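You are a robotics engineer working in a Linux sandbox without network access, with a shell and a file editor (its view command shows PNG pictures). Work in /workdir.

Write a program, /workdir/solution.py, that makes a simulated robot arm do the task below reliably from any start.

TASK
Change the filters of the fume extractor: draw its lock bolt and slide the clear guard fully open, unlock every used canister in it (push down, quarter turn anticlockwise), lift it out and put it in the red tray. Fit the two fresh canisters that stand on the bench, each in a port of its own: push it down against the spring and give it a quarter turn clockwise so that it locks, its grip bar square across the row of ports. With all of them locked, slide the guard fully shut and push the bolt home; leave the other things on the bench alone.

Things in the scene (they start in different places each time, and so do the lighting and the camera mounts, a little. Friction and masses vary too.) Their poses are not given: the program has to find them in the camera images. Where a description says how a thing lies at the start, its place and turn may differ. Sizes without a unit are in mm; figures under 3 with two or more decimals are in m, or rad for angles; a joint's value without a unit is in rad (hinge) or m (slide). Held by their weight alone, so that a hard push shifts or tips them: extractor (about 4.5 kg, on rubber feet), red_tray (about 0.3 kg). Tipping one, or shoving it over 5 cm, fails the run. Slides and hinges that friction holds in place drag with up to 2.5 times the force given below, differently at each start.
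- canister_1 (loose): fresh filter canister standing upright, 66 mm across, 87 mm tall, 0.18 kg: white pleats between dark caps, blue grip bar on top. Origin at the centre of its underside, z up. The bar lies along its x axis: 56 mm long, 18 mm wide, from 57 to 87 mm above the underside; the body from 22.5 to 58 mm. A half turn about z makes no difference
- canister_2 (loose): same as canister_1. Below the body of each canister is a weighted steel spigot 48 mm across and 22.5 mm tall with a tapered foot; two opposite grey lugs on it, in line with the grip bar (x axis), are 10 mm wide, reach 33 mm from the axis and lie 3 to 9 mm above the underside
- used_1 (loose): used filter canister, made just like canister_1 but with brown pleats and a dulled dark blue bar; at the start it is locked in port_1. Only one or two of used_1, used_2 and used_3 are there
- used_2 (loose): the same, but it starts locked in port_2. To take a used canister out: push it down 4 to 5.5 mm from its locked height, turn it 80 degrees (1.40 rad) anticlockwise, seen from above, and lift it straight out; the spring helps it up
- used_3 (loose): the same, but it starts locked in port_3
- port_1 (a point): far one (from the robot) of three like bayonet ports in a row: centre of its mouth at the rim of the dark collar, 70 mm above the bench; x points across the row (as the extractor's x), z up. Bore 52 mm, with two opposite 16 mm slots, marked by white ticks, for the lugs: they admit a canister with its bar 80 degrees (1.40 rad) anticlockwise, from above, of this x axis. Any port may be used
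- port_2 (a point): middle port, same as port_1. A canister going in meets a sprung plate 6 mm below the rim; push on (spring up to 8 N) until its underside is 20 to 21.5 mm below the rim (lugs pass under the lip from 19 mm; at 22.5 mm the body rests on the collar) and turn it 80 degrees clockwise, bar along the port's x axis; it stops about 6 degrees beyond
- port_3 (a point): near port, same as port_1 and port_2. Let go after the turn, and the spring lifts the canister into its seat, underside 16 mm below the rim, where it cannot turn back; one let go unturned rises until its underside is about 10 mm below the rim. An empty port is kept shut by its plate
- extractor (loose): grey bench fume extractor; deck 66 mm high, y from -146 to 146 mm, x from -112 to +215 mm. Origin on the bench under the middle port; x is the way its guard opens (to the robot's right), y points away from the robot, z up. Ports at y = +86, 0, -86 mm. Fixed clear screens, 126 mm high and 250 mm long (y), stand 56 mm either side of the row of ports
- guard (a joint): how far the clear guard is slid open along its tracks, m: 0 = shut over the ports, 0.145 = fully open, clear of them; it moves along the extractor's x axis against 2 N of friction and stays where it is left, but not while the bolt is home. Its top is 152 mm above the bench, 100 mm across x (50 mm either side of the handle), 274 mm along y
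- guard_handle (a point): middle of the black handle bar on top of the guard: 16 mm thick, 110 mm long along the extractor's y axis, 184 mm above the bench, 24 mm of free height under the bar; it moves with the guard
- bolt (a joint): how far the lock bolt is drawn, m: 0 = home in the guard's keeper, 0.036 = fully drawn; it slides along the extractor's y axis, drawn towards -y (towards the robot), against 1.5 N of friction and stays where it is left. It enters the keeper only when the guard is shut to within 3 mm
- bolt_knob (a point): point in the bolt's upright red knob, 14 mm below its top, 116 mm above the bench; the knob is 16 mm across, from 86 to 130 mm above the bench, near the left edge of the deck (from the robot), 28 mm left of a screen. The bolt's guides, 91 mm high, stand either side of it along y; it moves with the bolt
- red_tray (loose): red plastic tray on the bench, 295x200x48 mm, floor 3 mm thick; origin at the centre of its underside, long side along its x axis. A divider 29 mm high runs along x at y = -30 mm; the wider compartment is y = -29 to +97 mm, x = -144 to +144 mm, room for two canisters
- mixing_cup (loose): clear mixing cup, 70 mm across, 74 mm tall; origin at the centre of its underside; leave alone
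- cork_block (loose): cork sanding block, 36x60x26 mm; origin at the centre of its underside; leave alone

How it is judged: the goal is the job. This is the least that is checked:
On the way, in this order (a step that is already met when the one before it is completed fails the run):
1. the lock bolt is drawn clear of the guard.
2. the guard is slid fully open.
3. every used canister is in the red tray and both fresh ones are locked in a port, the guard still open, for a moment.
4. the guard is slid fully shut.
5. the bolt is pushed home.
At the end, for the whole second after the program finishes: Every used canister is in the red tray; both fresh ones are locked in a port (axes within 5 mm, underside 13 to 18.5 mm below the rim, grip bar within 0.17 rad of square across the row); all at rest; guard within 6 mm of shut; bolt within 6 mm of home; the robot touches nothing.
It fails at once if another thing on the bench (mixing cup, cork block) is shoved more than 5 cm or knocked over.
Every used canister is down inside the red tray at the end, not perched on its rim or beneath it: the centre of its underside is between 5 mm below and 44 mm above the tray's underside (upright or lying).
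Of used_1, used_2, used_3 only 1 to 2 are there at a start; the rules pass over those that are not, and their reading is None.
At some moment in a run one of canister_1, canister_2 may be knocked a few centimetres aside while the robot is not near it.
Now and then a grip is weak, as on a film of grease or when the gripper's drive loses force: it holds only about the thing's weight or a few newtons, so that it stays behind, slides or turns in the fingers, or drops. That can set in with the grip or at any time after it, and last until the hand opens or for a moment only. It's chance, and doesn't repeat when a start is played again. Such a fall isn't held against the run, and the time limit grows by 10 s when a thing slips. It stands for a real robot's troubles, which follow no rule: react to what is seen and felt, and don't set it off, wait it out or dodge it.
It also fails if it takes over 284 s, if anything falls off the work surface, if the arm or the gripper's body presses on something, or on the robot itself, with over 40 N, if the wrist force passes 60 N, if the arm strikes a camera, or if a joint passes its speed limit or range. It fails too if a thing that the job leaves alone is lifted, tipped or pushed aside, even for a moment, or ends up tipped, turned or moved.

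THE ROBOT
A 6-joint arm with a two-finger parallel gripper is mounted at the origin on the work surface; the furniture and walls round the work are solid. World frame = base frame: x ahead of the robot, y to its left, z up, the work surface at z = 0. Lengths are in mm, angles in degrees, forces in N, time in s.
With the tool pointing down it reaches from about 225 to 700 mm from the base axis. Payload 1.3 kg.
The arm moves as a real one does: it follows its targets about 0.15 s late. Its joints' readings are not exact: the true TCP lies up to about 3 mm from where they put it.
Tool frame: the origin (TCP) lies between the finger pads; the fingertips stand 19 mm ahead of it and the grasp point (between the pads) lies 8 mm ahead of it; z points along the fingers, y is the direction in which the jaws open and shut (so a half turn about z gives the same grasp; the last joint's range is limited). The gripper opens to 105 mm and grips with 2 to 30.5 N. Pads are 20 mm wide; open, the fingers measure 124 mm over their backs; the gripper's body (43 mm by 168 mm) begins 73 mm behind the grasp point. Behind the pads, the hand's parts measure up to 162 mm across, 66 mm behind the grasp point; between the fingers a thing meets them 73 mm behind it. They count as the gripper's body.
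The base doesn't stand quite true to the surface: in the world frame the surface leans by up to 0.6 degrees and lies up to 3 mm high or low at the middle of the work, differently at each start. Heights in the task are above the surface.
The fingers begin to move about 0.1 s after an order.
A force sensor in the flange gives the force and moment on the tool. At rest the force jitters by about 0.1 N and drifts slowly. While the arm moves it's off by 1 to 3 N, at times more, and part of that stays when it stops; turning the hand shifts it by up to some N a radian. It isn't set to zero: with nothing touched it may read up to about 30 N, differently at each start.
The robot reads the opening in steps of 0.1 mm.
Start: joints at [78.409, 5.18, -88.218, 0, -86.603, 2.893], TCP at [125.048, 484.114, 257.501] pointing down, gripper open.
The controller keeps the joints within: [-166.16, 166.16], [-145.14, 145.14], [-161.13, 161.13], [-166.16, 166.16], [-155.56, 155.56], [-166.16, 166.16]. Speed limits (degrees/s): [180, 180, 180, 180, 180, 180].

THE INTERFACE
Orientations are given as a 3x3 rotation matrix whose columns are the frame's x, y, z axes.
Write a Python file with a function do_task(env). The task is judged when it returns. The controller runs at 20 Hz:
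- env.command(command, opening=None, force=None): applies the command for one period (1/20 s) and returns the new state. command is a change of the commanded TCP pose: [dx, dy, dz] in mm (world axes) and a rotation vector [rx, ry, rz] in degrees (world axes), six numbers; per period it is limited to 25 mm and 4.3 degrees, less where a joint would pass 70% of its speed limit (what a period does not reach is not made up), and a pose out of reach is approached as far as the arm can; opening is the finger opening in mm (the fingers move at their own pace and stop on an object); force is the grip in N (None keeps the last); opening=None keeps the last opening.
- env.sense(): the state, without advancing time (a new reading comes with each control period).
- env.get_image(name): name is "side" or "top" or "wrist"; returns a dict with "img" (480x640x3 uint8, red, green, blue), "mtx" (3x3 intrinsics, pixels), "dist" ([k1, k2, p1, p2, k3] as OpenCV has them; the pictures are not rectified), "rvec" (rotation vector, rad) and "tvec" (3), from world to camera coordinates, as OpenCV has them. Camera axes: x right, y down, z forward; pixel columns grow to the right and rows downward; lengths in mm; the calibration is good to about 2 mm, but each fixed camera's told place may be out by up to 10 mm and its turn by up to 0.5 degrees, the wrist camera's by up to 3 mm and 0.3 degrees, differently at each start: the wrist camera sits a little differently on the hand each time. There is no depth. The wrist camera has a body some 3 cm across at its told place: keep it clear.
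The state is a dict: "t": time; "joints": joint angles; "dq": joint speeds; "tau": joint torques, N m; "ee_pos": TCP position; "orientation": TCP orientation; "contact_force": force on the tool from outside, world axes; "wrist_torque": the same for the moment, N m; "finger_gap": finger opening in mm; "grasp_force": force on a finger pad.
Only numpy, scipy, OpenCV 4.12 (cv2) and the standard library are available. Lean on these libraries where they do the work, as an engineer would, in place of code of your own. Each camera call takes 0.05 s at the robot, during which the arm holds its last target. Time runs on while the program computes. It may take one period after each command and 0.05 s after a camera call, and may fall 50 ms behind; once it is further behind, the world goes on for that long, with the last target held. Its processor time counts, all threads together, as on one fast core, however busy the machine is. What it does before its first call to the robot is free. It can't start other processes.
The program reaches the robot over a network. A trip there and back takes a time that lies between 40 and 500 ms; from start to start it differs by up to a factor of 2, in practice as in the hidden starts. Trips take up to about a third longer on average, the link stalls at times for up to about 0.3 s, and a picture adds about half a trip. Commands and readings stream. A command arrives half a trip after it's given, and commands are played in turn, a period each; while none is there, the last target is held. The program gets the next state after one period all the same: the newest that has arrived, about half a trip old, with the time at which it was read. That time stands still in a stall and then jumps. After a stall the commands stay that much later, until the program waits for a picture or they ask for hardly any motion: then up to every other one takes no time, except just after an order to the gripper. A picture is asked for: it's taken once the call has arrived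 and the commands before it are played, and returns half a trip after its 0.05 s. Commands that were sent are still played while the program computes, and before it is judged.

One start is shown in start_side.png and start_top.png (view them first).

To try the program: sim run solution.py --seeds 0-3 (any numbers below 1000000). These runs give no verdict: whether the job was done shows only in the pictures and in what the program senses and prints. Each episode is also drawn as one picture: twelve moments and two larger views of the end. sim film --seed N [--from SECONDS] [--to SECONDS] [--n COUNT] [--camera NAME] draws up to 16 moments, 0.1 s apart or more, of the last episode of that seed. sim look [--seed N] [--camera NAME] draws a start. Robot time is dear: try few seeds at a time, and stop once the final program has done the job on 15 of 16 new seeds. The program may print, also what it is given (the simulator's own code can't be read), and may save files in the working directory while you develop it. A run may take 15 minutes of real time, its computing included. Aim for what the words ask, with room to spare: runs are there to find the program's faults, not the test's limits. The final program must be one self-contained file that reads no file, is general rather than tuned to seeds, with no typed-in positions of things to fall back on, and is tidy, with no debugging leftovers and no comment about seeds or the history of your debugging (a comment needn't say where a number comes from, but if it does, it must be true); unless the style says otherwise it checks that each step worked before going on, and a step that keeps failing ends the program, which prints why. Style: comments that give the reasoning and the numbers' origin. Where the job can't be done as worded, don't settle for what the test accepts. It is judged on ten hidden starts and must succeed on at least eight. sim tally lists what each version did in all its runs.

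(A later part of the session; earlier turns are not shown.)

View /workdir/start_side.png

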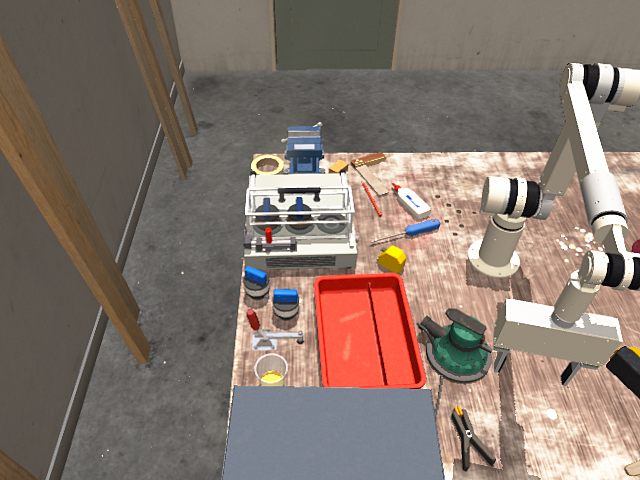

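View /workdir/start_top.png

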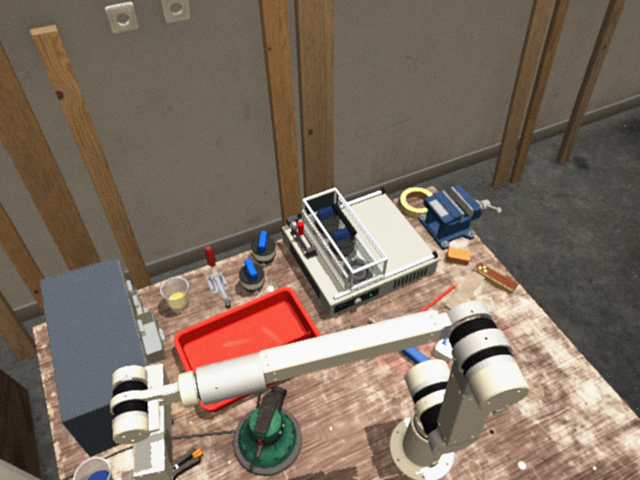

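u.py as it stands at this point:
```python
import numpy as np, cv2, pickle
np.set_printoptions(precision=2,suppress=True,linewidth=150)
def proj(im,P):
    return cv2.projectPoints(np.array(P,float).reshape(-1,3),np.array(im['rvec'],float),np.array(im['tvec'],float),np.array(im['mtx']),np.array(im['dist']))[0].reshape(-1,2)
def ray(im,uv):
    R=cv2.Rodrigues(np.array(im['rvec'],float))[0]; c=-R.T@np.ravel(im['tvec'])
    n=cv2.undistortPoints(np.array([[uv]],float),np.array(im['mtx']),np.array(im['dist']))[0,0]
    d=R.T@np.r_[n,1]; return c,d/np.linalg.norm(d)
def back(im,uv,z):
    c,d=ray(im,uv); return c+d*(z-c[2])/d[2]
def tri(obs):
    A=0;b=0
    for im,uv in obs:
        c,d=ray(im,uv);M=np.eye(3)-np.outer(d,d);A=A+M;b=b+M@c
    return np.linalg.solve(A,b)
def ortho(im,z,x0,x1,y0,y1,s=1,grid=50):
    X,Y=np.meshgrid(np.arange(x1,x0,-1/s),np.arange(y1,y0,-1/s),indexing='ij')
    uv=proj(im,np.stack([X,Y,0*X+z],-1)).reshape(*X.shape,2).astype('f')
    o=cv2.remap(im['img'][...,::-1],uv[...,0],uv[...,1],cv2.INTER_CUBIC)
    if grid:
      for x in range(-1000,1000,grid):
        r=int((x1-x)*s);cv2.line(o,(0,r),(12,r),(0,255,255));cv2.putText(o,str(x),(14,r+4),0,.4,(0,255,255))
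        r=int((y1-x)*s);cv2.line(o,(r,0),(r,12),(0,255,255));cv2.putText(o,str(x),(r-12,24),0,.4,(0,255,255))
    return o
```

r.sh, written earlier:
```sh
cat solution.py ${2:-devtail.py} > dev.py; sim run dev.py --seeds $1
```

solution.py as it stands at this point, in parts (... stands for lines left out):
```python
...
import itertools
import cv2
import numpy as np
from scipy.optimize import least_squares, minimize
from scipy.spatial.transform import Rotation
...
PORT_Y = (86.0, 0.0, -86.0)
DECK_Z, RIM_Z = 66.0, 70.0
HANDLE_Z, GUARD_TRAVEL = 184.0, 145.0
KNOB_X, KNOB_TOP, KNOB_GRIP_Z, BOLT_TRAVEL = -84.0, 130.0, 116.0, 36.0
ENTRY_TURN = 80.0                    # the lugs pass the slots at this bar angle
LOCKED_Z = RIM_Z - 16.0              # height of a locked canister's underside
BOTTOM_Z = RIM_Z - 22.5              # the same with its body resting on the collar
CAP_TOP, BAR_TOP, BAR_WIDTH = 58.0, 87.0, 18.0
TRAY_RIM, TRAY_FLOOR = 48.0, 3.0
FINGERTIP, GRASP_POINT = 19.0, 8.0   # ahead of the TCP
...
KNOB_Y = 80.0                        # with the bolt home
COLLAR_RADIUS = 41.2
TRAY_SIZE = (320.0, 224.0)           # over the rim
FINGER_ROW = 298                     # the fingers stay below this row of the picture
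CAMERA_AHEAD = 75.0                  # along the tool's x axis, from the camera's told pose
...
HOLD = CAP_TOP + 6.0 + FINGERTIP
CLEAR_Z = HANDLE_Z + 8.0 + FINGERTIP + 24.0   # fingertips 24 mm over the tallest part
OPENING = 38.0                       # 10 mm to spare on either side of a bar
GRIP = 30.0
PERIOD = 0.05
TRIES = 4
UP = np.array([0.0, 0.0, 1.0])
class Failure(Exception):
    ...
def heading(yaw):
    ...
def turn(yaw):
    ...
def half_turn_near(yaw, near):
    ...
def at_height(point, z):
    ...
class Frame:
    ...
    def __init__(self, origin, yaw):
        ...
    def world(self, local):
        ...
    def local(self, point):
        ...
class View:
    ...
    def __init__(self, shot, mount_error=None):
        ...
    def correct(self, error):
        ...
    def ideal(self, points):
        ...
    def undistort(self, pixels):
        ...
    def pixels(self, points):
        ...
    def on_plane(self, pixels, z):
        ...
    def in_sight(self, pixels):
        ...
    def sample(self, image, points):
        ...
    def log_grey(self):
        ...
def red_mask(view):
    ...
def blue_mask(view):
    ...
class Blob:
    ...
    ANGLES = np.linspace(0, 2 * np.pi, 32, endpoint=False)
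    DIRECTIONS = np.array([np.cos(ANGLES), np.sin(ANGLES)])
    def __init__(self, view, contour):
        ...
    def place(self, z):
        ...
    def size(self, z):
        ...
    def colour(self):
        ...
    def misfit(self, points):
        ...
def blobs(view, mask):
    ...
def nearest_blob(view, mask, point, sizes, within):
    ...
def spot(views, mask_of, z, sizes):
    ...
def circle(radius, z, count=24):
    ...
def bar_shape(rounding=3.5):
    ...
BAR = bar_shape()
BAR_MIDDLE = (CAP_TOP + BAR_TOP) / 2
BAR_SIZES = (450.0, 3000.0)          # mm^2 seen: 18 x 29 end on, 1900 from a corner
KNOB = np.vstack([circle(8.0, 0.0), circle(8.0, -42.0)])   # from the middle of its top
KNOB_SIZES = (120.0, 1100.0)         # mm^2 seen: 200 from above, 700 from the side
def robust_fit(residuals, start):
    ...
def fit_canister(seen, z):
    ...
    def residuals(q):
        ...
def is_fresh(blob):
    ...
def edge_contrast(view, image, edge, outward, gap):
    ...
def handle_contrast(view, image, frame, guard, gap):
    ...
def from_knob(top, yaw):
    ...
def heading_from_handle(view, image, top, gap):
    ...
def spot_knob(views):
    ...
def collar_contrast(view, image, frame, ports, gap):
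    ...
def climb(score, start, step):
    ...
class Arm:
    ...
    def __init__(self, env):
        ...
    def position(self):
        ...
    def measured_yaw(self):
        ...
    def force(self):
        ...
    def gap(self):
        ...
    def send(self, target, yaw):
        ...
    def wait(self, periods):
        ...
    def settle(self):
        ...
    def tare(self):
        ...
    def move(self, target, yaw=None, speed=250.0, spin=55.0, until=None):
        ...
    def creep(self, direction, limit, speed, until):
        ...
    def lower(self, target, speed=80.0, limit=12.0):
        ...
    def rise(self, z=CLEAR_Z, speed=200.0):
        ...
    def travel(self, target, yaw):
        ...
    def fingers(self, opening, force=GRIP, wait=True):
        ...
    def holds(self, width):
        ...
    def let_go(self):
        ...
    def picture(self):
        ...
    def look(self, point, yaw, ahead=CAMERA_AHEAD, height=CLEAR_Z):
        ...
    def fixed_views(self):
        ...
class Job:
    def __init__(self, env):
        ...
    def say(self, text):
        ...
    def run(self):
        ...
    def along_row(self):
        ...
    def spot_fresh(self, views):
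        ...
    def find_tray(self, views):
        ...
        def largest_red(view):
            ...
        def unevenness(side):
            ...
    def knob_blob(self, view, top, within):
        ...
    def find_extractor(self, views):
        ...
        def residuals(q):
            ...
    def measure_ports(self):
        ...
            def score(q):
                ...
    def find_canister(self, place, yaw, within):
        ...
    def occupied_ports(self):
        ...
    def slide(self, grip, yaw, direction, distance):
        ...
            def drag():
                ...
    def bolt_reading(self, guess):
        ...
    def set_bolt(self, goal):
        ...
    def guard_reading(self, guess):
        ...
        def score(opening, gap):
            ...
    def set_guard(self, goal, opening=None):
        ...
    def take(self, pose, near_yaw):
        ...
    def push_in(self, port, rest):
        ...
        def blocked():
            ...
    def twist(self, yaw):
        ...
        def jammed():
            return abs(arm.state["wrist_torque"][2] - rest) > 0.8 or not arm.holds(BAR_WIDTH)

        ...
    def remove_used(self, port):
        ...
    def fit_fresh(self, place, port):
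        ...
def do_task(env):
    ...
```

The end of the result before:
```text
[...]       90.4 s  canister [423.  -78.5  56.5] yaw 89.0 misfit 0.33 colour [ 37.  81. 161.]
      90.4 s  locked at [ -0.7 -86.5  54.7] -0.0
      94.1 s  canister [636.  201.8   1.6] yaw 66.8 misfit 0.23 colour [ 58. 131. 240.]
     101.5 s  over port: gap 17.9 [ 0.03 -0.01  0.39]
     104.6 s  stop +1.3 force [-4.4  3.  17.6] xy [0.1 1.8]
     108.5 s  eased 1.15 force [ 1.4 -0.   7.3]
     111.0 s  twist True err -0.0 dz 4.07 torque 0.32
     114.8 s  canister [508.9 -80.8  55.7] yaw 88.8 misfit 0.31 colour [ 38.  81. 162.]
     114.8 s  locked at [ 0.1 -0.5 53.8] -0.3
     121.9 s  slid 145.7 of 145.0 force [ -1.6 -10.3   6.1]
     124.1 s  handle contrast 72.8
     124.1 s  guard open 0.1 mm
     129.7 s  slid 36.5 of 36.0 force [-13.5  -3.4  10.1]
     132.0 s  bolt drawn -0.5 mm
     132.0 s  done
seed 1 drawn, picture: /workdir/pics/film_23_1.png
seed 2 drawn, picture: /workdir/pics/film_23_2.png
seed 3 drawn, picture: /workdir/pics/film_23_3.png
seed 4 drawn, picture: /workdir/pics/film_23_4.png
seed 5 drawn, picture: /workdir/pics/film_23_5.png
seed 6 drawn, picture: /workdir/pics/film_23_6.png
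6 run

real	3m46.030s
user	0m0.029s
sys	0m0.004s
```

```bash
cd /workdir; cat > lg.py <<'E'
import sys
from u import *
log,ims=pickle.load(open(f'd/run{sys.argv[1]}.pkl','rb'));t0,t1=map(float,sys.argv[2:4]);k=int(sys.argv[4])
P=np.array([125.048,484.114,257.501]);yaw=75.516;f0=None
for i,(c,o,s) in enumerate(log):
    P=P+c[:3];yaw+=c[5]
    if t0<=s['t']<=t1 and i%k==0:
        if f0 is None:f0=s['contact_force'];m0=s['wrist_torque']
        R=s['orientation'];print('%.2f'%s['t'],'cz %.2f'%P[2],s['ee_pos'],(s['ee_pos']-P),'dy %.1f'%(np.degrees(np.arctan2(R[1,0],R[0,0]))-yaw),s['contact_force']-f0,'%.2f'%(s['wrist_torque']-m0)[2],'%.1f %.1f'%(s['finger_gap'],s['grasp_force']))
E
python3 lg.py 2595 34.5 43 3; echo; python3 lg.py 5971 35.5 44.5 3; echo; python3 lg.py 5971 104 111.5 4; python3 - <<'E'
from u import *
log,ims=pickle.load(open('d/run5455.pkl','rb'))
print([(n,round(t,1)) for n,t,i in ims][-4:])
cv2.imwrite('d/v.png',np.hstack([i['img'][...,::-1] for n,t,i in ims[-2:]]))
E
```

View /workdir/d/v.png

```text
34.60 cz 132.56 [523.15 -53.31 132.8 ] [ 0.21 -0.01  0.24] dy 0.0 [0. 0. 0.] 0.00 17.8 30.0
34.76 cz 132.56 [523.16 -53.31 132.82] [ 0.21 -0.01  0.25] dy 0.0 [-0.03 -0.27  0.17] 0.00 17.8 30.0
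34.90 cz 131.06 [523.16 -53.31 132.82] [ 0.21 -0.02  1.76] dy 0.0 [-0.16  0.18 -0.02] 0.01 17.8 30.0
35.05 cz 128.81 [523.16 -53.31 132.3 ] [ 0.21 -0.02  3.49] dy 0.0 [-0.85 -0.15  1.5 ] 0.00 17.8 30.0
35.20 cz 127.46 [523.16 -53.31 130.12] [ 0.22 -0.02  2.65] dy 0.0 [-0.91 -0.1   1.72] 0.00 17.8 30.0
35.35 cz 126.56 [523.18 -53.3  128.44] [0.23 0.   1.88] dy 0.0 [-1.04  0.17  2.84] -0.01 17.8 30.0
35.50 cz 125.66 [523.18 -53.29 127.38] [0.23 0.   1.71] dy 0.0 [-0.93  0.34  3.38] 0.01 17.8 30.0
35.65 cz 124.76 [523.19 -53.29 126.42] [0.24 0.01 1.66] dy 0.0 [-1.24  0.03  3.53] -0.01 17.8 30.0
35.80 cz 123.86 [523.38 -53.33 126.3 ] [ 0.44 -0.03  2.43] dy 0.0 [-2.28  0.3   5.81] 0.02 17.8 30.0
35.95 cz 122.96 [523.4  -53.34 126.24] [ 0.45 -0.04  3.28] dy 0.0 [-4.39  0.33  8.88] 0.01 17.8 30.0
36.10 cz 122.06 [523.43 -53.33 126.22] [ 0.48 -0.04  4.16] dy 0.0 [-5.91  0.81 11.57] 0.02 17.8 30.0
36.25 cz 121.46 [523.46 -53.34 126.21] [ 0.51 -0.05  4.75] dy 0.0 [-7.74  0.94 14.63] 0.01 17.9 30.0
36.40 cz 121.46 [523.46 -53.35 126.18] [ 0.51 -0.06  4.72] dy 0.0 [-9.49  1.49 16.32] 0.01 17.9 30.0
36.55 cz 121.46 [523.48 -53.35 126.19] [ 0.53 -0.05  4.73] dy 0.0 [-9.72  1.36 16.55] 0.01 17.9 30.0
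36.71 cz 121.91 [523.46 -53.34 126.16] [ 0.51 -0.04  4.25] dy 0.0 [-9.65  1.33 16.5 ] 0.01 17.9 30.0
36.86 cz 122.36 [523.49 -53.34 126.21] [ 0.54 -0.04  3.85] dy 0.0 [-9.47  1.47 16.62] -0.00 17.9 30.0
37.00 cz 122.81 [523.48 -53.35 126.2 ] [ 0.53 -0.05  3.38] dy 0.0 [-10.03   1.51  16.76] 0.01 17.9 30.0
37.16 cz 123.26 [523.48 -53.35 126.17] [ 0.53 -0.06  2.91] dy 0.0 [-9.53  1.75 16.77] 0.01 17.9 30.0
37.31 cz 123.71 [523.46 -53.35 126.2 ] [ 0.51 -0.05  2.49] dy 0.0 [-8.92  1.44 16.38] 0.01 17.9 30.0
37.45 cz 124.16 [523.44 -53.33 126.2 ] [ 0.49 -0.04  2.04] dy 0.0 [-7.85  1.36 15.33] 0.01 17.9 30.0
37.60 cz 124.61 [523.42 -53.35 126.2 ] [ 0.47 -0.05  1.59] dy 0.0 [-6.89  1.11 14.73] 0.00 17.9 30.0
37.76 cz 125.06 [523.4  -53.35 126.2 ] [ 0.45 -0.05  1.14] dy 0.0 [-5.88  1.15 13.86] 0.00 17.8 30.0
37.90 cz 125.51 [523.38 -53.33 126.22] [ 0.44 -0.04  0.7 ] dy 0.0 [-4.76  1.12 12.98] -0.00 17.8 30.0
38.06 cz 125.96 [523.35 -53.33 126.2 ] [ 0.4  -0.03  0.24] dy 0.0 [-3.76  1.24 12.41] 0.00 17.8 30.0
38.20 cz 126.41 [523.34 -53.34 126.21] [ 0.39 -0.04 -0.2 ] dy 0.0 [-2.95  1.11 11.6 ] -0.00 17.8 30.0
38.36 cz 126.86 [523.33 -53.33 126.22] [ 0.38 -0.04 -0.64] dy 0.0 [-1.63  0.83 10.05] -0.00 17.8 30.0
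38.50 cz 127.31 [523.32 -53.33 126.24] [ 0.37 -0.04 -1.07] dy 0.0 [-1.04  0.38  8.96] -0.00 17.8 30.0
38.66 cz 127.76 [523.31 -53.33 126.25] [ 0.36 -0.03 -1.51] dy 0.0 [-0.24  0.44  7.61] 0.02 17.8 30.0
38.81 cz 128.21 [523.29 -53.34 126.26] [ 0.34 -0.04 -1.95] dy 0.0 [0.9  0.42 5.83] 0.02 17.8 30.0
38.95 cz 128.66 [523.26 -53.33 126.26] [ 0.31 -0.03 -2.4 ] dy 0.0 [ 1.7  -0.01  4.75] 0.00 17.8 30.0
39.10 cz 129.11 [523.22 -53.33 126.29] [ 0.28 -0.03 -2.83] dy 0.0 [ 2.61 -0.27  3.5 ] 0.00 17.8 30.0
39.25 cz 129.56 [523.07 -53.34 126.43] [ 0.12 -0.04 -3.14] dy 0.0 [ 2.   -0.7   3.86] -0.01 17.8 30.0
39.40 cz 130.01 [523.   -53.35 126.6 ] [ 0.06 -0.05 -3.41] dy 0.0 [ 2.1  -0.2   3.64] -0.01 17.8 30.0
39.55 cz 130.46 [522.94 -53.36 126.8 ] [-0.01 -0.06 -3.66] dy 0.0 [ 2.32 -0.41  3.62] 0.00 17.8 30.0
39.70 cz 130.91 [522.63 -53.35 127.11] [-0.32 -0.06 -3.8 ] dy 0.0 [ 1.94 -0.66  3.47] -0.01 17.8 30.0
39.85 cz 130.91 [522.52 -53.35 127.83] [-0.43 -0.06 -3.08] dy 0.0 [ 1.98 -0.56  2.59] 0.01 17.8 30.0
40.01 cz 130.91 [522.47 -53.34 129.07] [-0.48 -0.05 -1.84] dy 0.0 [ 1.2  -0.79  2.56] -0.00 17.8 30.0
40.16 cz 130.91 [522.44 -53.35 129.79] [-0.51 -0.05 -1.13] dy 0.0 [ 1.61 -0.97  1.89] -0.00 17.8 30.0
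40.30 cz 130.91 [522.43 -53.33 130.15] [-0.52 -0.03 -0.76] dy -0.1 [ 0.78 -0.89  1.86] 0.00 17.8 30.0
40.45 cz 130.91 [522.43 -53.36 130.34] [-0.52 -0.06 -0.57] dy -2.0 [ 0.36 -0.97  1.84] -0.03 17.8 30.0
40.60 cz 130.91 [522.45 -53.4  130.45] [-0.5  -0.1  -0.46] dy -4.5 [ 0.68 -0.88  1.59] -0.02 17.8 30.0
40.75 cz 130.91 [522.5  -53.5  130.52] [-0.45 -0.21 -0.39] dy -6.8 [ 0.52 -0.72  1.8 ] 0.00 17.8 30.0
40.91 cz 130.91 [522.36 -53.47 130.26] [-0.59 -0.18 -0.65] dy -8.4 [ 1.47 -0.46 -3.65] -0.00 17.8 30.0
41.05 cz 130.91 [522.14 -53.45 129.98] [-0.81 -0.16 -0.93] dy -10.1 [ 1.98 -0.55 -7.72] -0.01 17.8 30.0
41.20 cz 130.91 [522.08 -53.45 129.91] [-0.87 -0.15 -1.01] dy -11.0 [ 2.2   0.27 -7.79] 0.06 17.8 30.0
41.36 cz 130.91 [522.07 -53.45 129.9 ] [-0.88 -0.15 -1.01] dy -10.9 [ 2.26  0.45 -7.92] 0.16 17.8 30.0
41.50 cz 130.91 [522.09 -53.39 129.9 ] [-0.86 -0.1  -1.01] dy -11.3 [ 3.29  1.44 -8.38] 0.22 17.8 30.0
41.65 cz 130.91 [522.09 -53.33 129.89] [-0.85 -0.04 -1.02] dy -10.7 [ 2.9   2.19 -8.32] 0.31 17.8 30.0
41.81 cz 130.91 [522.13 -53.31 129.94] [-0.82 -0.01 -0.97] dy -9.2 [ 3.27  2.47 -7.84] 0.43 17.8 30.0
41.95 cz 130.91 [522.15 -53.33 129.99] [-0.8  -0.03 -0.92] dy -8.0 [ 2.67  2.59 -6.49] 0.53 17.8 30.0
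42.11 cz 130.91 [522.32 -53.46 130.34] [-0.63 -0.17 -0.58] dy -5.7 [ 1.39  2.06 -1.12] 0.66 17.8 30.0
42.26 cz 130.91 [522.47 -53.49 130.54] [-0.48 -0.2  -0.37] dy -3.2 [2.18 2.92 1.64] 0.73 17.8 30.0
42.41 cz 130.91 [522.58 -53.5  130.66] [-0.37 -0.21 -0.25] dy -0.9 [1.98 2.8  1.25] 0.78 17.8 30.0
42.55 cz 130.91 [522.62 -53.5  130.7 ] [-0.33 -0.21 -0.21] dy -0.2 [1.59 2.86 1.4 ] 0.79 17.8 30.0
42.70 cz 131.04 [522.63 -53.5  130.71] [-0.32 -0.2  -0.33] dy -0.1 [1.33 3.1  1.69] 0.80 17.8 30.0
42.86 cz 132.85 [522.67 -53.51 130.77] [-0.28 -0.21 -2.08] dy -0.0 [1.09 2.98 1.37] 0.80 17.8 30.0

35.59 cz 139.33 [423.83 -78.97 139.68] [-0.09  0.02  0.35] dy 0.0 [0. 0. 0.] 0.00 38.1 0.0
35.74 cz 139.33 [424.1  -79.   139.58] [ 0.17 -0.01  0.25] dy 0.0 [-0.13 -0.05  0.37] 0.01 38.1 0.0
35.89 cz 139.33 [424.04 -78.99 139.49] [ 0.11 -0.01  0.16] dy 0.0 [-0.16  0.08  0.28] 0.01 34.3 0.0
36.04 cz 139.33 [424.06 -79.01 139.45] [ 0.13 -0.02  0.12] dy 0.0 [-0.2   0.32  0.85] 0.00 17.8 29.9
36.19 cz 139.33 [423.98 -79.05 139.42] [ 0.06 -0.06  0.09] dy 0.0 [-0.68  0.25  1.57] 0.01 17.9 19.3
36.34 cz 137.83 [424.   -79.03 139.42] [ 0.07 -0.05  1.59] dy 0.0 [-0.68  0.16  1.25] 0.00 17.9 16.7
36.49 cz 135.58 [423.99 -79.04 138.75] [ 0.06 -0.05  3.17] dy 0.0 [-0.87 -0.19  1.91] 0.01 17.9 16.7
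36.64 cz 133.33 [423.96 -79.03 136.44] [ 0.03 -0.05  3.11] dy 0.0 [-0.11 -0.26  2.09] 0.01 17.9 16.7
36.79 cz 132.43 [423.96 -79.02 134.21] [ 0.03 -0.03  1.78] dy 0.0 [-0.17 -0.08  1.88] 0.00 17.9 16.7
36.94 cz 131.53 [423.94 -79.05 133.01] [ 0.02 -0.06  1.47] dy 0.0 [-1.45  0.25  3.05] 0.00 17.9 16.9
37.09 cz 130.63 [423.98 -79.04 132.13] [ 0.05 -0.05  1.49] dy 0.0 [-1.08 -0.16  3.1 ] -0.01 17.9 16.8
37.24 cz 129.73 [424.08 -79.06 131.27] [ 0.16 -0.07  1.54] dy 0.0 [-1.07 -0.02  3.28] 0.02 17.9 16.8
37.39 cz 128.83 [424.1  -79.05 130.36] [ 0.17 -0.06  1.52] dy 0.0 [-1.18 -0.08  3.75] 0.00 17.9 16.8
37.54 cz 127.93 [424.09 -79.05 129.43] [ 0.16 -0.06  1.5 ] dy 0.0 [-1.66 -0.1   4.07] 0.03 17.9 16.8
37.69 cz 127.03 [424.1  -79.06 128.55] [ 0.18 -0.07  1.52] dy 0.0 [-1.4  -0.07  4.6 ] 0.01 17.9 16.8
37.84 cz 126.13 [424.1  -79.06 127.65] [ 0.18 -0.07  1.52] dy 0.0 [-1.27 -0.15  5.13] 0.02 17.9 16.8
37.99 cz 125.23 [424.14 -79.06 126.83] [ 0.21 -0.07  1.6 ] dy 0.0 [-1.77  0.3   6.99] 0.01 17.9 17.2
38.14 cz 124.33 [424.34 -79.09 126.74] [ 0.41 -0.1   2.41] dy 0.0 [-3.03  0.49  9.03] -0.02 17.9 17.1
38.29 cz 123.43 [424.63 -79.14 126.7 ] [ 0.7  -0.15  3.27] dy 0.0 [-4.3   0.57 11.53] -0.00 17.9 17.0
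38.44 cz 122.53 [424.81 -79.16 126.66] [ 0.88 -0.18  4.13] dy 0.0 [-6.06  0.97 14.91] -0.00 18.1 17.2
38.59 cz 122.53 [425.12 -79.2  126.65] [ 1.19 -0.22  4.11] dy 0.0 [-6.77  0.54 16.17] 0.01 18.1 16.9
38.74 cz 122.53 [425.29 -79.24 126.65] [ 1.36 -0.26  4.11] dy 0.0 [-6.57  0.64 16.62] 0.02 18.1 16.8
38.89 cz 122.83 [425.3  -79.23 126.64] [ 1.37 -0.24  3.8 ] dy 0.0 [-6.7   0.6  16.64] 0.00 18.1 16.7
39.04 cz 123.28 [425.3  -79.23 126.64] [ 1.37 -0.24  3.36] dy 0.0 [-6.71  0.56 16.65] 0.01 18.1 16.7
39.19 cz 123.73 [425.31 -79.23 126.66] [ 1.38 -0.25  2.92] dy 0.0 [-7.01  0.69 16.78] 0.01 18.1 16.7
39.34 cz 124.18 [425.31 -79.23 126.65] [ 1.38 -0.24  2.47] dy 0.0 [-7.01  0.74 16.59] 0.01 18.1 16.7
39.49 cz 124.63 [425.29 -79.24 126.64] [ 1.36 -0.26  2.01] dy 0.0 [-5.97  0.61 16.2 ] 0.00 18.1 16.7
39.64 cz 125.08 [425.27 -79.23 126.66] [ 1.35 -0.25  1.57] dy 0.0 [-4.62  0.23 15.11] 0.03 18.1 16.7
39.79 cz 125.53 [425.25 -79.23 126.66] [ 1.32 -0.25  1.13] dy 0.0 [-3.63  0.34 14.08] 0.01 18.1 16.6
39.94 cz 125.98 [425.22 -79.23 126.67] [ 1.29 -0.24  0.68] dy 0.0 [-2.46 -0.14 13.42] 0.00 18.1 16.6
40.09 cz 126.43 [425.19 -79.23 126.7 ] [ 1.27 -0.25  0.27] dy 0.0 [-1.3  -0.25 12.65] 0.02 18.1 16.6
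40.24 cz 126.88 [425.14 -79.21 126.71] [ 1.21 -0.23 -0.17] dy 0.0 [-0.64 -0.45 12.42] 0.03 17.9 16.7
40.39 cz 127.33 [425.05 -79.2  126.72] [ 1.12 -0.22 -0.61] dy 0.0 [ 0.01 -0.65 11.59] 0.03 17.9 16.6
40.54 cz 127.78 [424.95 -79.19 126.78] [ 1.02 -0.21 -1.01] dy 0.0 [ 0.59 -0.62 10.06] 0.03 17.9 16.6
40.69 cz 128.23 [424.87 -79.18 126.82] [ 0.94 -0.19 -1.41] dy 0.0 [ 1.05 -0.89  9.54] 0.03 17.9 16.6
40.75 cz 128.68 [424.83 -79.18 126.82] [ 0.9  -0.2  -1.86] dy 0.0 [ 1.06 -0.52  8.58] 0.02 17.9 16.6
40.99 cz 129.13 [424.77 -79.17 126.89] [ 0.84 -0.18 -2.24] dy 0.0 [ 2.13 -1.01  7.46] 0.03 17.9 16.6
41.14 cz 129.58 [424.57 -79.13 126.9 ] [ 0.64 -0.15 -2.68] dy 0.0 [ 1.86 -0.68  6.76] 0.01 17.9 16.7
41.29 cz 130.03 [424.28 -79.09 126.89] [ 0.35 -0.11 -3.15] dy 0.0 [ 2.1  -0.43  6.6 ] 0.02 17.9 16.7
41.44 cz 130.48 [423.94 -79.04 126.87] [ 0.01 -0.06 -3.61] dy 0.0 [ 1.59 -0.56  5.73] 0.01 17.9 16.7
41.59 cz 130.93 [423.64 -79.   126.85] [-0.29 -0.02 -4.08] dy 0.0 [ 1.35 -0.36  5.66] 0.01 17.9 16.7
41.74 cz 131.38 [423.4  -78.98 126.93] [-0.52  0.01 -4.46] dy 0.0 [ 1.25 -0.12  5.46] 0.01 17.9 16.7
41.89 cz 131.83 [423.29 -78.95 127.13] [-0.64  0.03 -4.7 ] dy 0.0 [ 1.32 -0.67  5.28] 0.02 17.9 16.7
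42.04 cz 132.13 [423.08 -78.92 128.2 ] [-0.85  0.06 -3.94] dy 0.0 [ 1.09 -0.21  4.62] 0.02 17.9 16.7
42.19 cz 132.13 [423.04 -78.93 129.82] [-0.89  0.06 -2.31] dy 0.0 [ 0.43 -0.04  3.67] 0.02 17.9 16.7
42.34 cz 132.13 [423.04 -78.92 130.74] [-0.89  0.06 -1.4 ] dy 0.0 [ 0.03 -0.28  3.91] 0.01 17.9 16.7
42.49 cz 132.13 [423.07 -78.93 131.16] [-0.86  0.06 -0.98] dy 0.0 [-0.89 -0.23  3.02] 0.01 17.9 16.7
42.64 cz 132.13 [423.1  -78.93 131.41] [-0.83  0.06 -0.72] dy -1.2 [-1.08 -0.23  3.12] 0.02 17.9 16.7
42.79 cz 132.13 [423.31 -78.95 131.7 ] [-0.62  0.04 -0.43] dy -4.1 [-0.79  0.29  2.69] -0.01 17.9 16.7
42.94 cz 132.13 [423.62 -78.98 132.05] [-0.31  0.01 -0.08] dy -7.1 [-0.24  0.46  2.75] -0.03 17.9 16.7
43.09 cz 132.13 [423.63 -79.   132.1 ] [-0.3  -0.01 -0.04] dy -9.6 [-0.92 -0.24  3.35] -0.13 17.9 17.0
43.24 cz 132.13 [423.68 -79.   132.15] [-0.24 -0.02  0.01] dy -11.7 [-0.36  0.43  3.34] -0.39 19.0 16.8
43.39 cz 132.13 [423.68 -79.   132.15] [-0.24 -0.02  0.02] dy -13.0 [1.05 0.25 3.12] -0.49 21.2 16.8
43.54 cz 132.13 [423.68 -79.01 132.15] [-0.25 -0.02  0.01] dy -5.1 [1.08 0.12 3.54] -0.59 24.3 16.9
43.59 cz 132.13 [423.68 -79.   132.16] [-0.25 -0.02  0.02] dy -3.1 [1.21 0.58 3.23] -0.62 25.3 16.9
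43.84 cz 132.13 [423.68 -79.   132.16] [-0.25 -0.02  0.02] dy -0.2 [1.46 0.63 4.29] -0.67 26.6 16.8
43.99 cz 132.49 [423.68 -79.01 132.16] [-0.03 -0.02 -0.33] dy -0.1 [1.64 0.86 3.94] -0.66 26.6 16.7
44.14 cz 132.49 [423.68 -79.   132.24] [-0.03 -0.01 -0.25] dy -0.0 [1.84 0.4  2.2 ] -0.66 26.8 16.5
44.29 cz 132.49 [424.45 -78.98 132.84] [0.74 0.01 0.35] dy 0.2 [3.57 1.21 2.18] -0.24 37.0 1.2
44.44 cz 132.49 [424.46 -78.99 132.87] [0.74 0.   0.38] dy 0.1 [3.73 1.22 2.36] -0.24 37.9 1.1

104.00 cz 130.26 [510.39 -80.68 133.94] [ 0.94 -0.06  3.68] dy -0.0 [0. 0. 0.] 0.00 17.8 30.0
104.20 cz 129.06 [510.58 -80.7  133.88] [ 1.13 -0.08  4.83] dy -0.0 [-0.27 -0.15  0.63] -0.00 17.8 30.0
104.40 cz 128.76 [510.96 -80.75 133.73] [ 1.52 -0.13  4.97] dy -0.0 [-1.18  0.82  3.58] -0.03 17.8 30.0
104.60 cz 128.76 [511.21 -80.77 133.68] [ 1.76 -0.14  4.92] dy -0.0 [-2.04  1.07  5.78] -0.05 17.8 30.0
104.80 cz 129.36 [511.2  -80.77 133.68] [ 1.76 -0.15  4.32] dy -0.0 [-2.39  1.31  5.83] -0.05 17.8 30.0
105.00 cz 129.96 [511.2  -80.77 133.67] [ 1.76 -0.15  3.72] dy -0.0 [-2.2   1.17  5.83] -0.06 17.8 30.0
105.20 cz 130.56 [511.21 -80.76 133.68] [ 1.76 -0.13  3.12] dy -0.0 [-2.45  0.72  5.94] -0.05 17.8 30.0
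105.40 cz 131.16 [511.17 -80.76 133.67] [ 1.72 -0.14  2.52] dy -0.0 [-1.42  0.93  4.93] -0.04 17.8 30.0
105.60 cz 131.76 [511.13 -80.78 133.69] [ 1.68 -0.15  1.94] dy -0.0 [-0.41  0.9   4.22] -0.02 17.8 30.0
105.80 cz 132.36 [511.1  -80.77 133.7 ] [ 1.65 -0.15  1.35] dy -0.0 [1.03 0.44 3.73] -0.01 17.8 30.0
106.00 cz 132.96 [511.05 -80.77 133.73] [ 1.61 -0.14  0.77] dy -0.0 [2.3  0.11 2.8 ] 0.01 17.8 30.0
106.20 cz 133.56 [510.98 -80.76 133.73] [ 1.53 -0.14  0.17] dy -0.0 [ 3.19 -0.35  1.9 ] 0.02 17.8 30.0
106.40 cz 134.16 [510.94 -80.76 133.77] [ 1.49 -0.13 -0.39] dy -0.0 [ 3.88 -0.54  0.46] 0.04 17.8 30.0
106.60 cz 134.76 [510.84 -80.77 133.79] [ 1.39 -0.15 -0.96] dy -0.0 [ 4.7  -1.22 -1.23] 0.08 17.8 30.0
106.80 cz 135.36 [510.55 -80.74 133.82] [ 1.1  -0.11 -1.54] dy -0.0 [ 4.74 -1.68 -1.83] 0.08 17.8 30.0
107.00 cz 135.96 [510.16 -80.72 133.79] [ 0.71 -0.1  -2.16] dy -0.0 [ 4.55 -1.92 -2.32] 0.09 17.8 30.0
107.20 cz 136.56 [509.8  -80.68 133.82] [ 0.35 -0.06 -2.74] dy -0.0 [ 4.25 -1.46 -2.68] 0.08 17.8 30.0
107.40 cz 137.16 [509.43 -80.64 133.81] [-0.02 -0.02 -3.35] dy -0.0 [ 3.61 -1.84 -3.52] 0.08 17.8 30.0
107.60 cz 137.76 [509.09 -80.61 133.82] [-0.36  0.02 -3.94] dy -0.0 [ 3.55 -1.87 -3.95] 0.07 17.8 30.0
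107.80 cz 138.36 [508.88 -80.58 133.97] [-0.56  0.04 -4.38] dy -0.0 [ 3.34 -2.   -3.84] 0.06 17.8 30.0
108.00 cz 138.96 [508.81 -80.57 134.23] [-0.64  0.05 -4.72] dy -0.0 [ 3.82 -1.81 -4.25] 0.07 17.8 30.0
108.20 cz 139.56 [508.74 -80.57 134.51] [-0.71  0.06 -5.05] dy -0.0 [ 3.48 -2.07 -4.51] 0.07 17.8 30.0
108.40 cz 139.56 [508.69 -80.56 134.77] [-0.76  0.07 -4.79] dy -0.0 [ 3.84 -2.   -4.44] 0.07 17.8 30.0
108.60 cz 139.56 [508.52 -80.54 134.93] [-0.93  0.09 -4.63] dy 0.1 [ 3.33 -2.08 -4.63] 0.06 17.8 30.0
108.80 cz 139.56 [508.51 -80.55 136.94] [-0.94  0.07 -2.62] dy 3.1 [ 2.52 -1.9  -5.3 ] 0.06 17.8 30.0
109.00 cz 139.56 [508.73 -80.54 138.14] [-0.71  0.09 -1.42] dy 7.0 [ 2.27 -1.64 -6.06] 0.06 17.8 30.0
109.20 cz 139.56 [508.56 -80.78 137.98] [-0.89 -0.15 -1.57] dy 10.0 [  2.54  -2.48 -10.81] 0.04 17.8 30.0
109.40 cz 139.56 [508.08 -80.73 137.39] [-1.37 -0.11 -2.17] dy 12.1 [  1.07  -4.54 -15.59] 0.15 17.8 30.0
109.60 cz 139.56 [507.85 -80.96 137.31] [-1.59 -0.33 -2.25] dy 13.0 [  0.01  -5.06 -14.42] 0.18 17.8 30.0
109.80 cz 139.56 [507.73 -81.02 137.28] [-1.72 -0.4  -2.27] dy 12.9 [ -1.2   -4.76 -14.79] 0.22 17.8 30.0
110.00 cz 139.56 [507.62 -80.98 137.26] [-1.83 -0.35 -2.3 ] dy 11.7 [ -1.94  -5.29 -14.62] 0.28 17.8 30.0
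110.20 cz 139.56 [507.63 -80.97 137.31] [-1.82 -0.35 -2.24] dy 9.5 [ -2.94  -5.75 -13.52] 0.36 17.8 30.0
110.40 cz 139.56 [507.77 -80.99 137.49] [-1.68 -0.37 -2.06] dy 6.2 [ -3.98  -5.12 -10.37] 0.40 17.8 30.0
110.60 cz 139.56 [508.3  -81.02 138.1 ] [-1.15 -0.4  -1.45] dy 2.0 [-2.34 -5.09 -6.47] 0.41 17.8 30.0
110.80 cz 139.56 [508.48 -81.03 138.34] [-0.97 -0.41 -1.21] dy 0.2 [-2.86 -4.79 -6.67] 0.41 17.8 30.0
111.00 cz 139.56 [508.63 -81.06 138.9 ] [-0.82 -0.43 -0.65] dy -0.0 [-3.38 -4.52 -6.59] 0.40 17.8 30.0
111.20 cz 141.39 [508.88 -81.08 139.28] [-0.17 -0.25 -2.11] dy -0.1 [-3.67 -4.77 -6.8 ] 0.40 17.8 30.0
111.39 cz 143.23 [509.02 -81.03 140.07] [ 0.36  0.01 -3.16] dy -0.1 [ -1.68  -4.49 -11.52] 0.39 17.8 30.0
[('wrist', 61.9), ('wrist', 79.1), ('wrist', 80.3), ('wrist', 82.8)]
```

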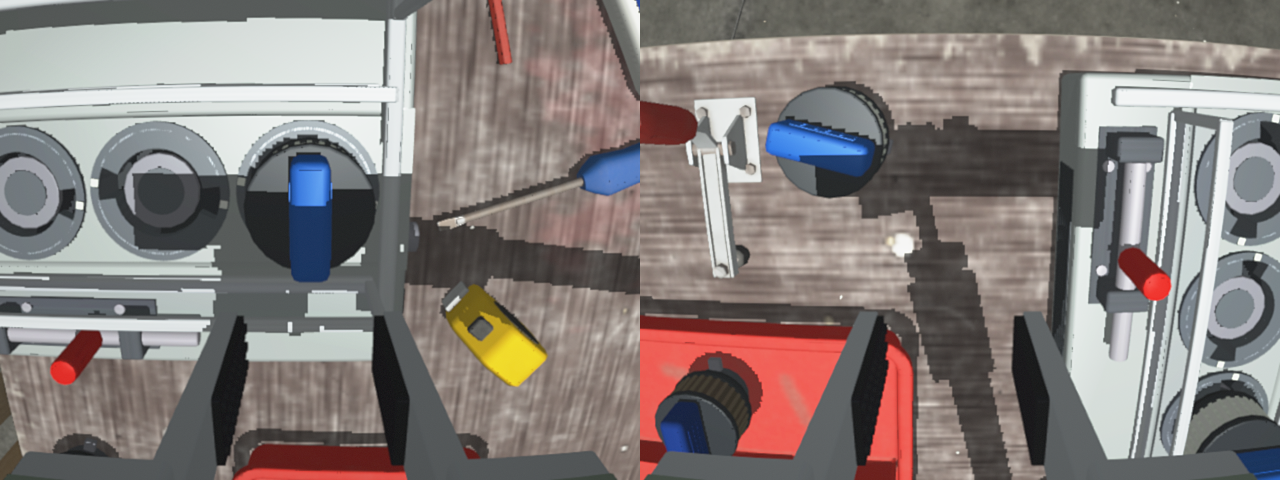

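```bash
cd /workdir; cat > scan.py <<'E'
import sys,glob,os
from u import *
for f in sorted(glob.glob('d/run*'),key=os.path.getmtime)[-int(sys.argv[1]):]:
    log,ims=pickle.load(open(f,'rb')); op=None;since=0;ev=[];t0=0
    for c,o,s in log:
        if o is not None: op=o;t0=s['t']
        if op==0 and s['t']-t0>.7 and (s['grasp_force']<27 or s['finger_gap']>19.5 or s['finger_gap']<14): ev.append((round(s['t'],1),round(s['t']-t0,1),round(s['grasp_force'],1),round(s['finger_gap'],1)))
    print(f,len(ev),ev[:2],ev[-1:])
    if len(sys.argv)>2:
      L=[s for c,o,s in log if s['t']<13 and abs(s['dq']).max()<1]
      print({int(s['joints'][5]//10*10):round(float(s['wrist_torque'][2]),2) for s in L})
E
python3 scan.py 7 1
```

```text
d/run6039.pkl 0 [] []
{0: -0.12, 40: -0.11, -90: -0.12, 80: -0.04, 90: -0.01}
d/run5455.pkl 0 [] []
{0: -0.01, 40: -0.01, -80: -0.03, 90: 0.04}
d/run1688.pkl 4 [(67.4, 0.7, 14.3, 17.9), (67.5, 0.8, 13.1, 17.9)] [(67.6, 0.9, 13.0, 17.9)]
{0: -0.2, 30: -0.2, -80: -0.1, 90: -0.1, 80: -0.09}
d/run452.pkl 0 [] []
{0: -0.03, 40: -0.03, -90: -0.07, 80: 0.05, 90: 0.06}
d/run13639.pkl 0 [] []
{0: -0.11, 30: -0.13, -80: -0.14, 80: 0.04, 90: 0.05}
d/run2595.pkl 0 [] []
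{0: 0.13, 40: 0.11, -80: 0.54, 90: -0.8}
d/run5971.pkl 151 [(36.5, 0.8, 16.7, 17.9), (36.5, 0.8, 16.7, 17.9)] [(44.0, 8.2, 16.7, 26.6)]
{0: -0.31, 30: -0.33, -80: 0.19, 90: 0.04}
```

```bash
cd /workdir; cat > droptail.py <<'E'

def do_task(env):
    import pickle
    j=Job(env);arm=j.arm;arm.fingers(OPENING,wait=False);v=arm.fixed_views();fresh=j.spot_fresh(v);j.find_tray(v);arm.target=arm.position;j.find_extractor(v);j.set_bolt(36.);j.set_guard(145.)
    key=int(abs(v[0].told_centre[0]*100));rng=np.random.default_rng(key);out=[]
    def drop(dest,yaw,share):
        arm.rise();a=arm.target;L=np.linalg.norm((dest-a)[:2])
        arm.move(at_height(dest,CLEAR_Z),yaw,until=lambda:np.linalg.norm(arm.target-a)>share*L-25)
        p=arm.target;d=(at_height(dest,CLEAR_Z)-a)/L
        arm.state=env.command(np.r_[d*12,0,0,0],22.,2.);arm.target=p+d*12
        for k in (12,12,11,10,8,6,3): arm.send(arm.target+d*k,arm.yaw)
        arm.wait(10);arm.fingers(OPENING)
        for ah in (75,0): out.append((arm.look(p+d*30,0.,ah,320.),p))
    for port,share in zip(j.occupied_ports(),(.3,.55)):
        pose,_=j.find_canister(j.extractor.world([0,PORT_Y[port],LOCKED_Z]),j.extractor.yaw,25.)
        j.take(pose,j.extractor.yaw+40);j.push_in(port,arm.tare());j.twist(j.extractor.yaw+80);arm.move(arm.target+35*UP,speed=25.)
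        drop(j.tray_spots[0],0.,share)
    for pl,port,share in zip(fresh,(2,1),(rng.uniform(.4,1),rng.uniform(0.1,.4))):
        f=j.find_canister(at_height(pl,j.extractor.origin[2]),0.,100.)
        if f is None: continue
        j.take(f[0],0.);drop(j.extractor.world([0,PORT_Y[port],0]),j.extractor.yaw+80,share)
    pickle.dump([(x.__dict__,p) for x,p in out],open(f'd/drop{key}.pkl','wb'))
E
sed -i 's/ > 0.8 or not arm.holds/ > 1.5 or not arm.holds/' solution.py; sh r.sh 0-3 droptail.py | grep -e seed -e peaks -e Err; python3 - <<'E'
from u import *
import glob
R=[]
for f in sorted(glob.glob('d/drop*')):
    o=pickle.load(open(f,'rb'));ims=[v['rgb'][...,::-1] for v,p in o[1::2]];ims+=[0*ims[0]]*4;R.append(np.hstack(ims[:4]));print(f,len(o))
cv2.imwrite('d/v.png',cv2.resize(np.vstack(R),None,fx=.75,fy=.75,interpolation=cv2.INTER_AREA))
E
```

View /workdir/d/v.png

```text
seed 0: ran (98.45 s)
  peaks (forces smoothed over 0.04 s; joint_speed as a share of its limit): {'wrist_N': 20.97, 'joint_speed': 0.64}
seed 1: ran (92.01 s)
  peaks (forces smoothed over 0.04 s; joint_speed as a share of its limit): {'wrist_N': 21.24, 'joint_speed': 0.57}
seed 2: ran (74.56 s)
  peaks (forces smoothed over 0.04 s; joint_speed as a share of its limit): {'wrist_N': 19.51, 'joint_speed': 0.57}
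seed 3: ran (78.91 s)
  peaks (forces smoothed over 0.04 s; joint_speed as a share of its limit): {'wrist_N': 17.52, 'joint_speed': 0.56}
seed 0 drawn, picture: /workdir/pics/film_27_0.png
seed 1 drawn, picture: /workdir/pics/film_27_1.png
seed 2 drawn, picture: /workdir/pics/film_27_2.png
seed 3 drawn, picture: /workdir/pics/film_27_3.png
d/drop47389.pkl 6
d/drop48519.pkl 8
d/drop50699.pkl 6
d/drop51163.pkl 8
```

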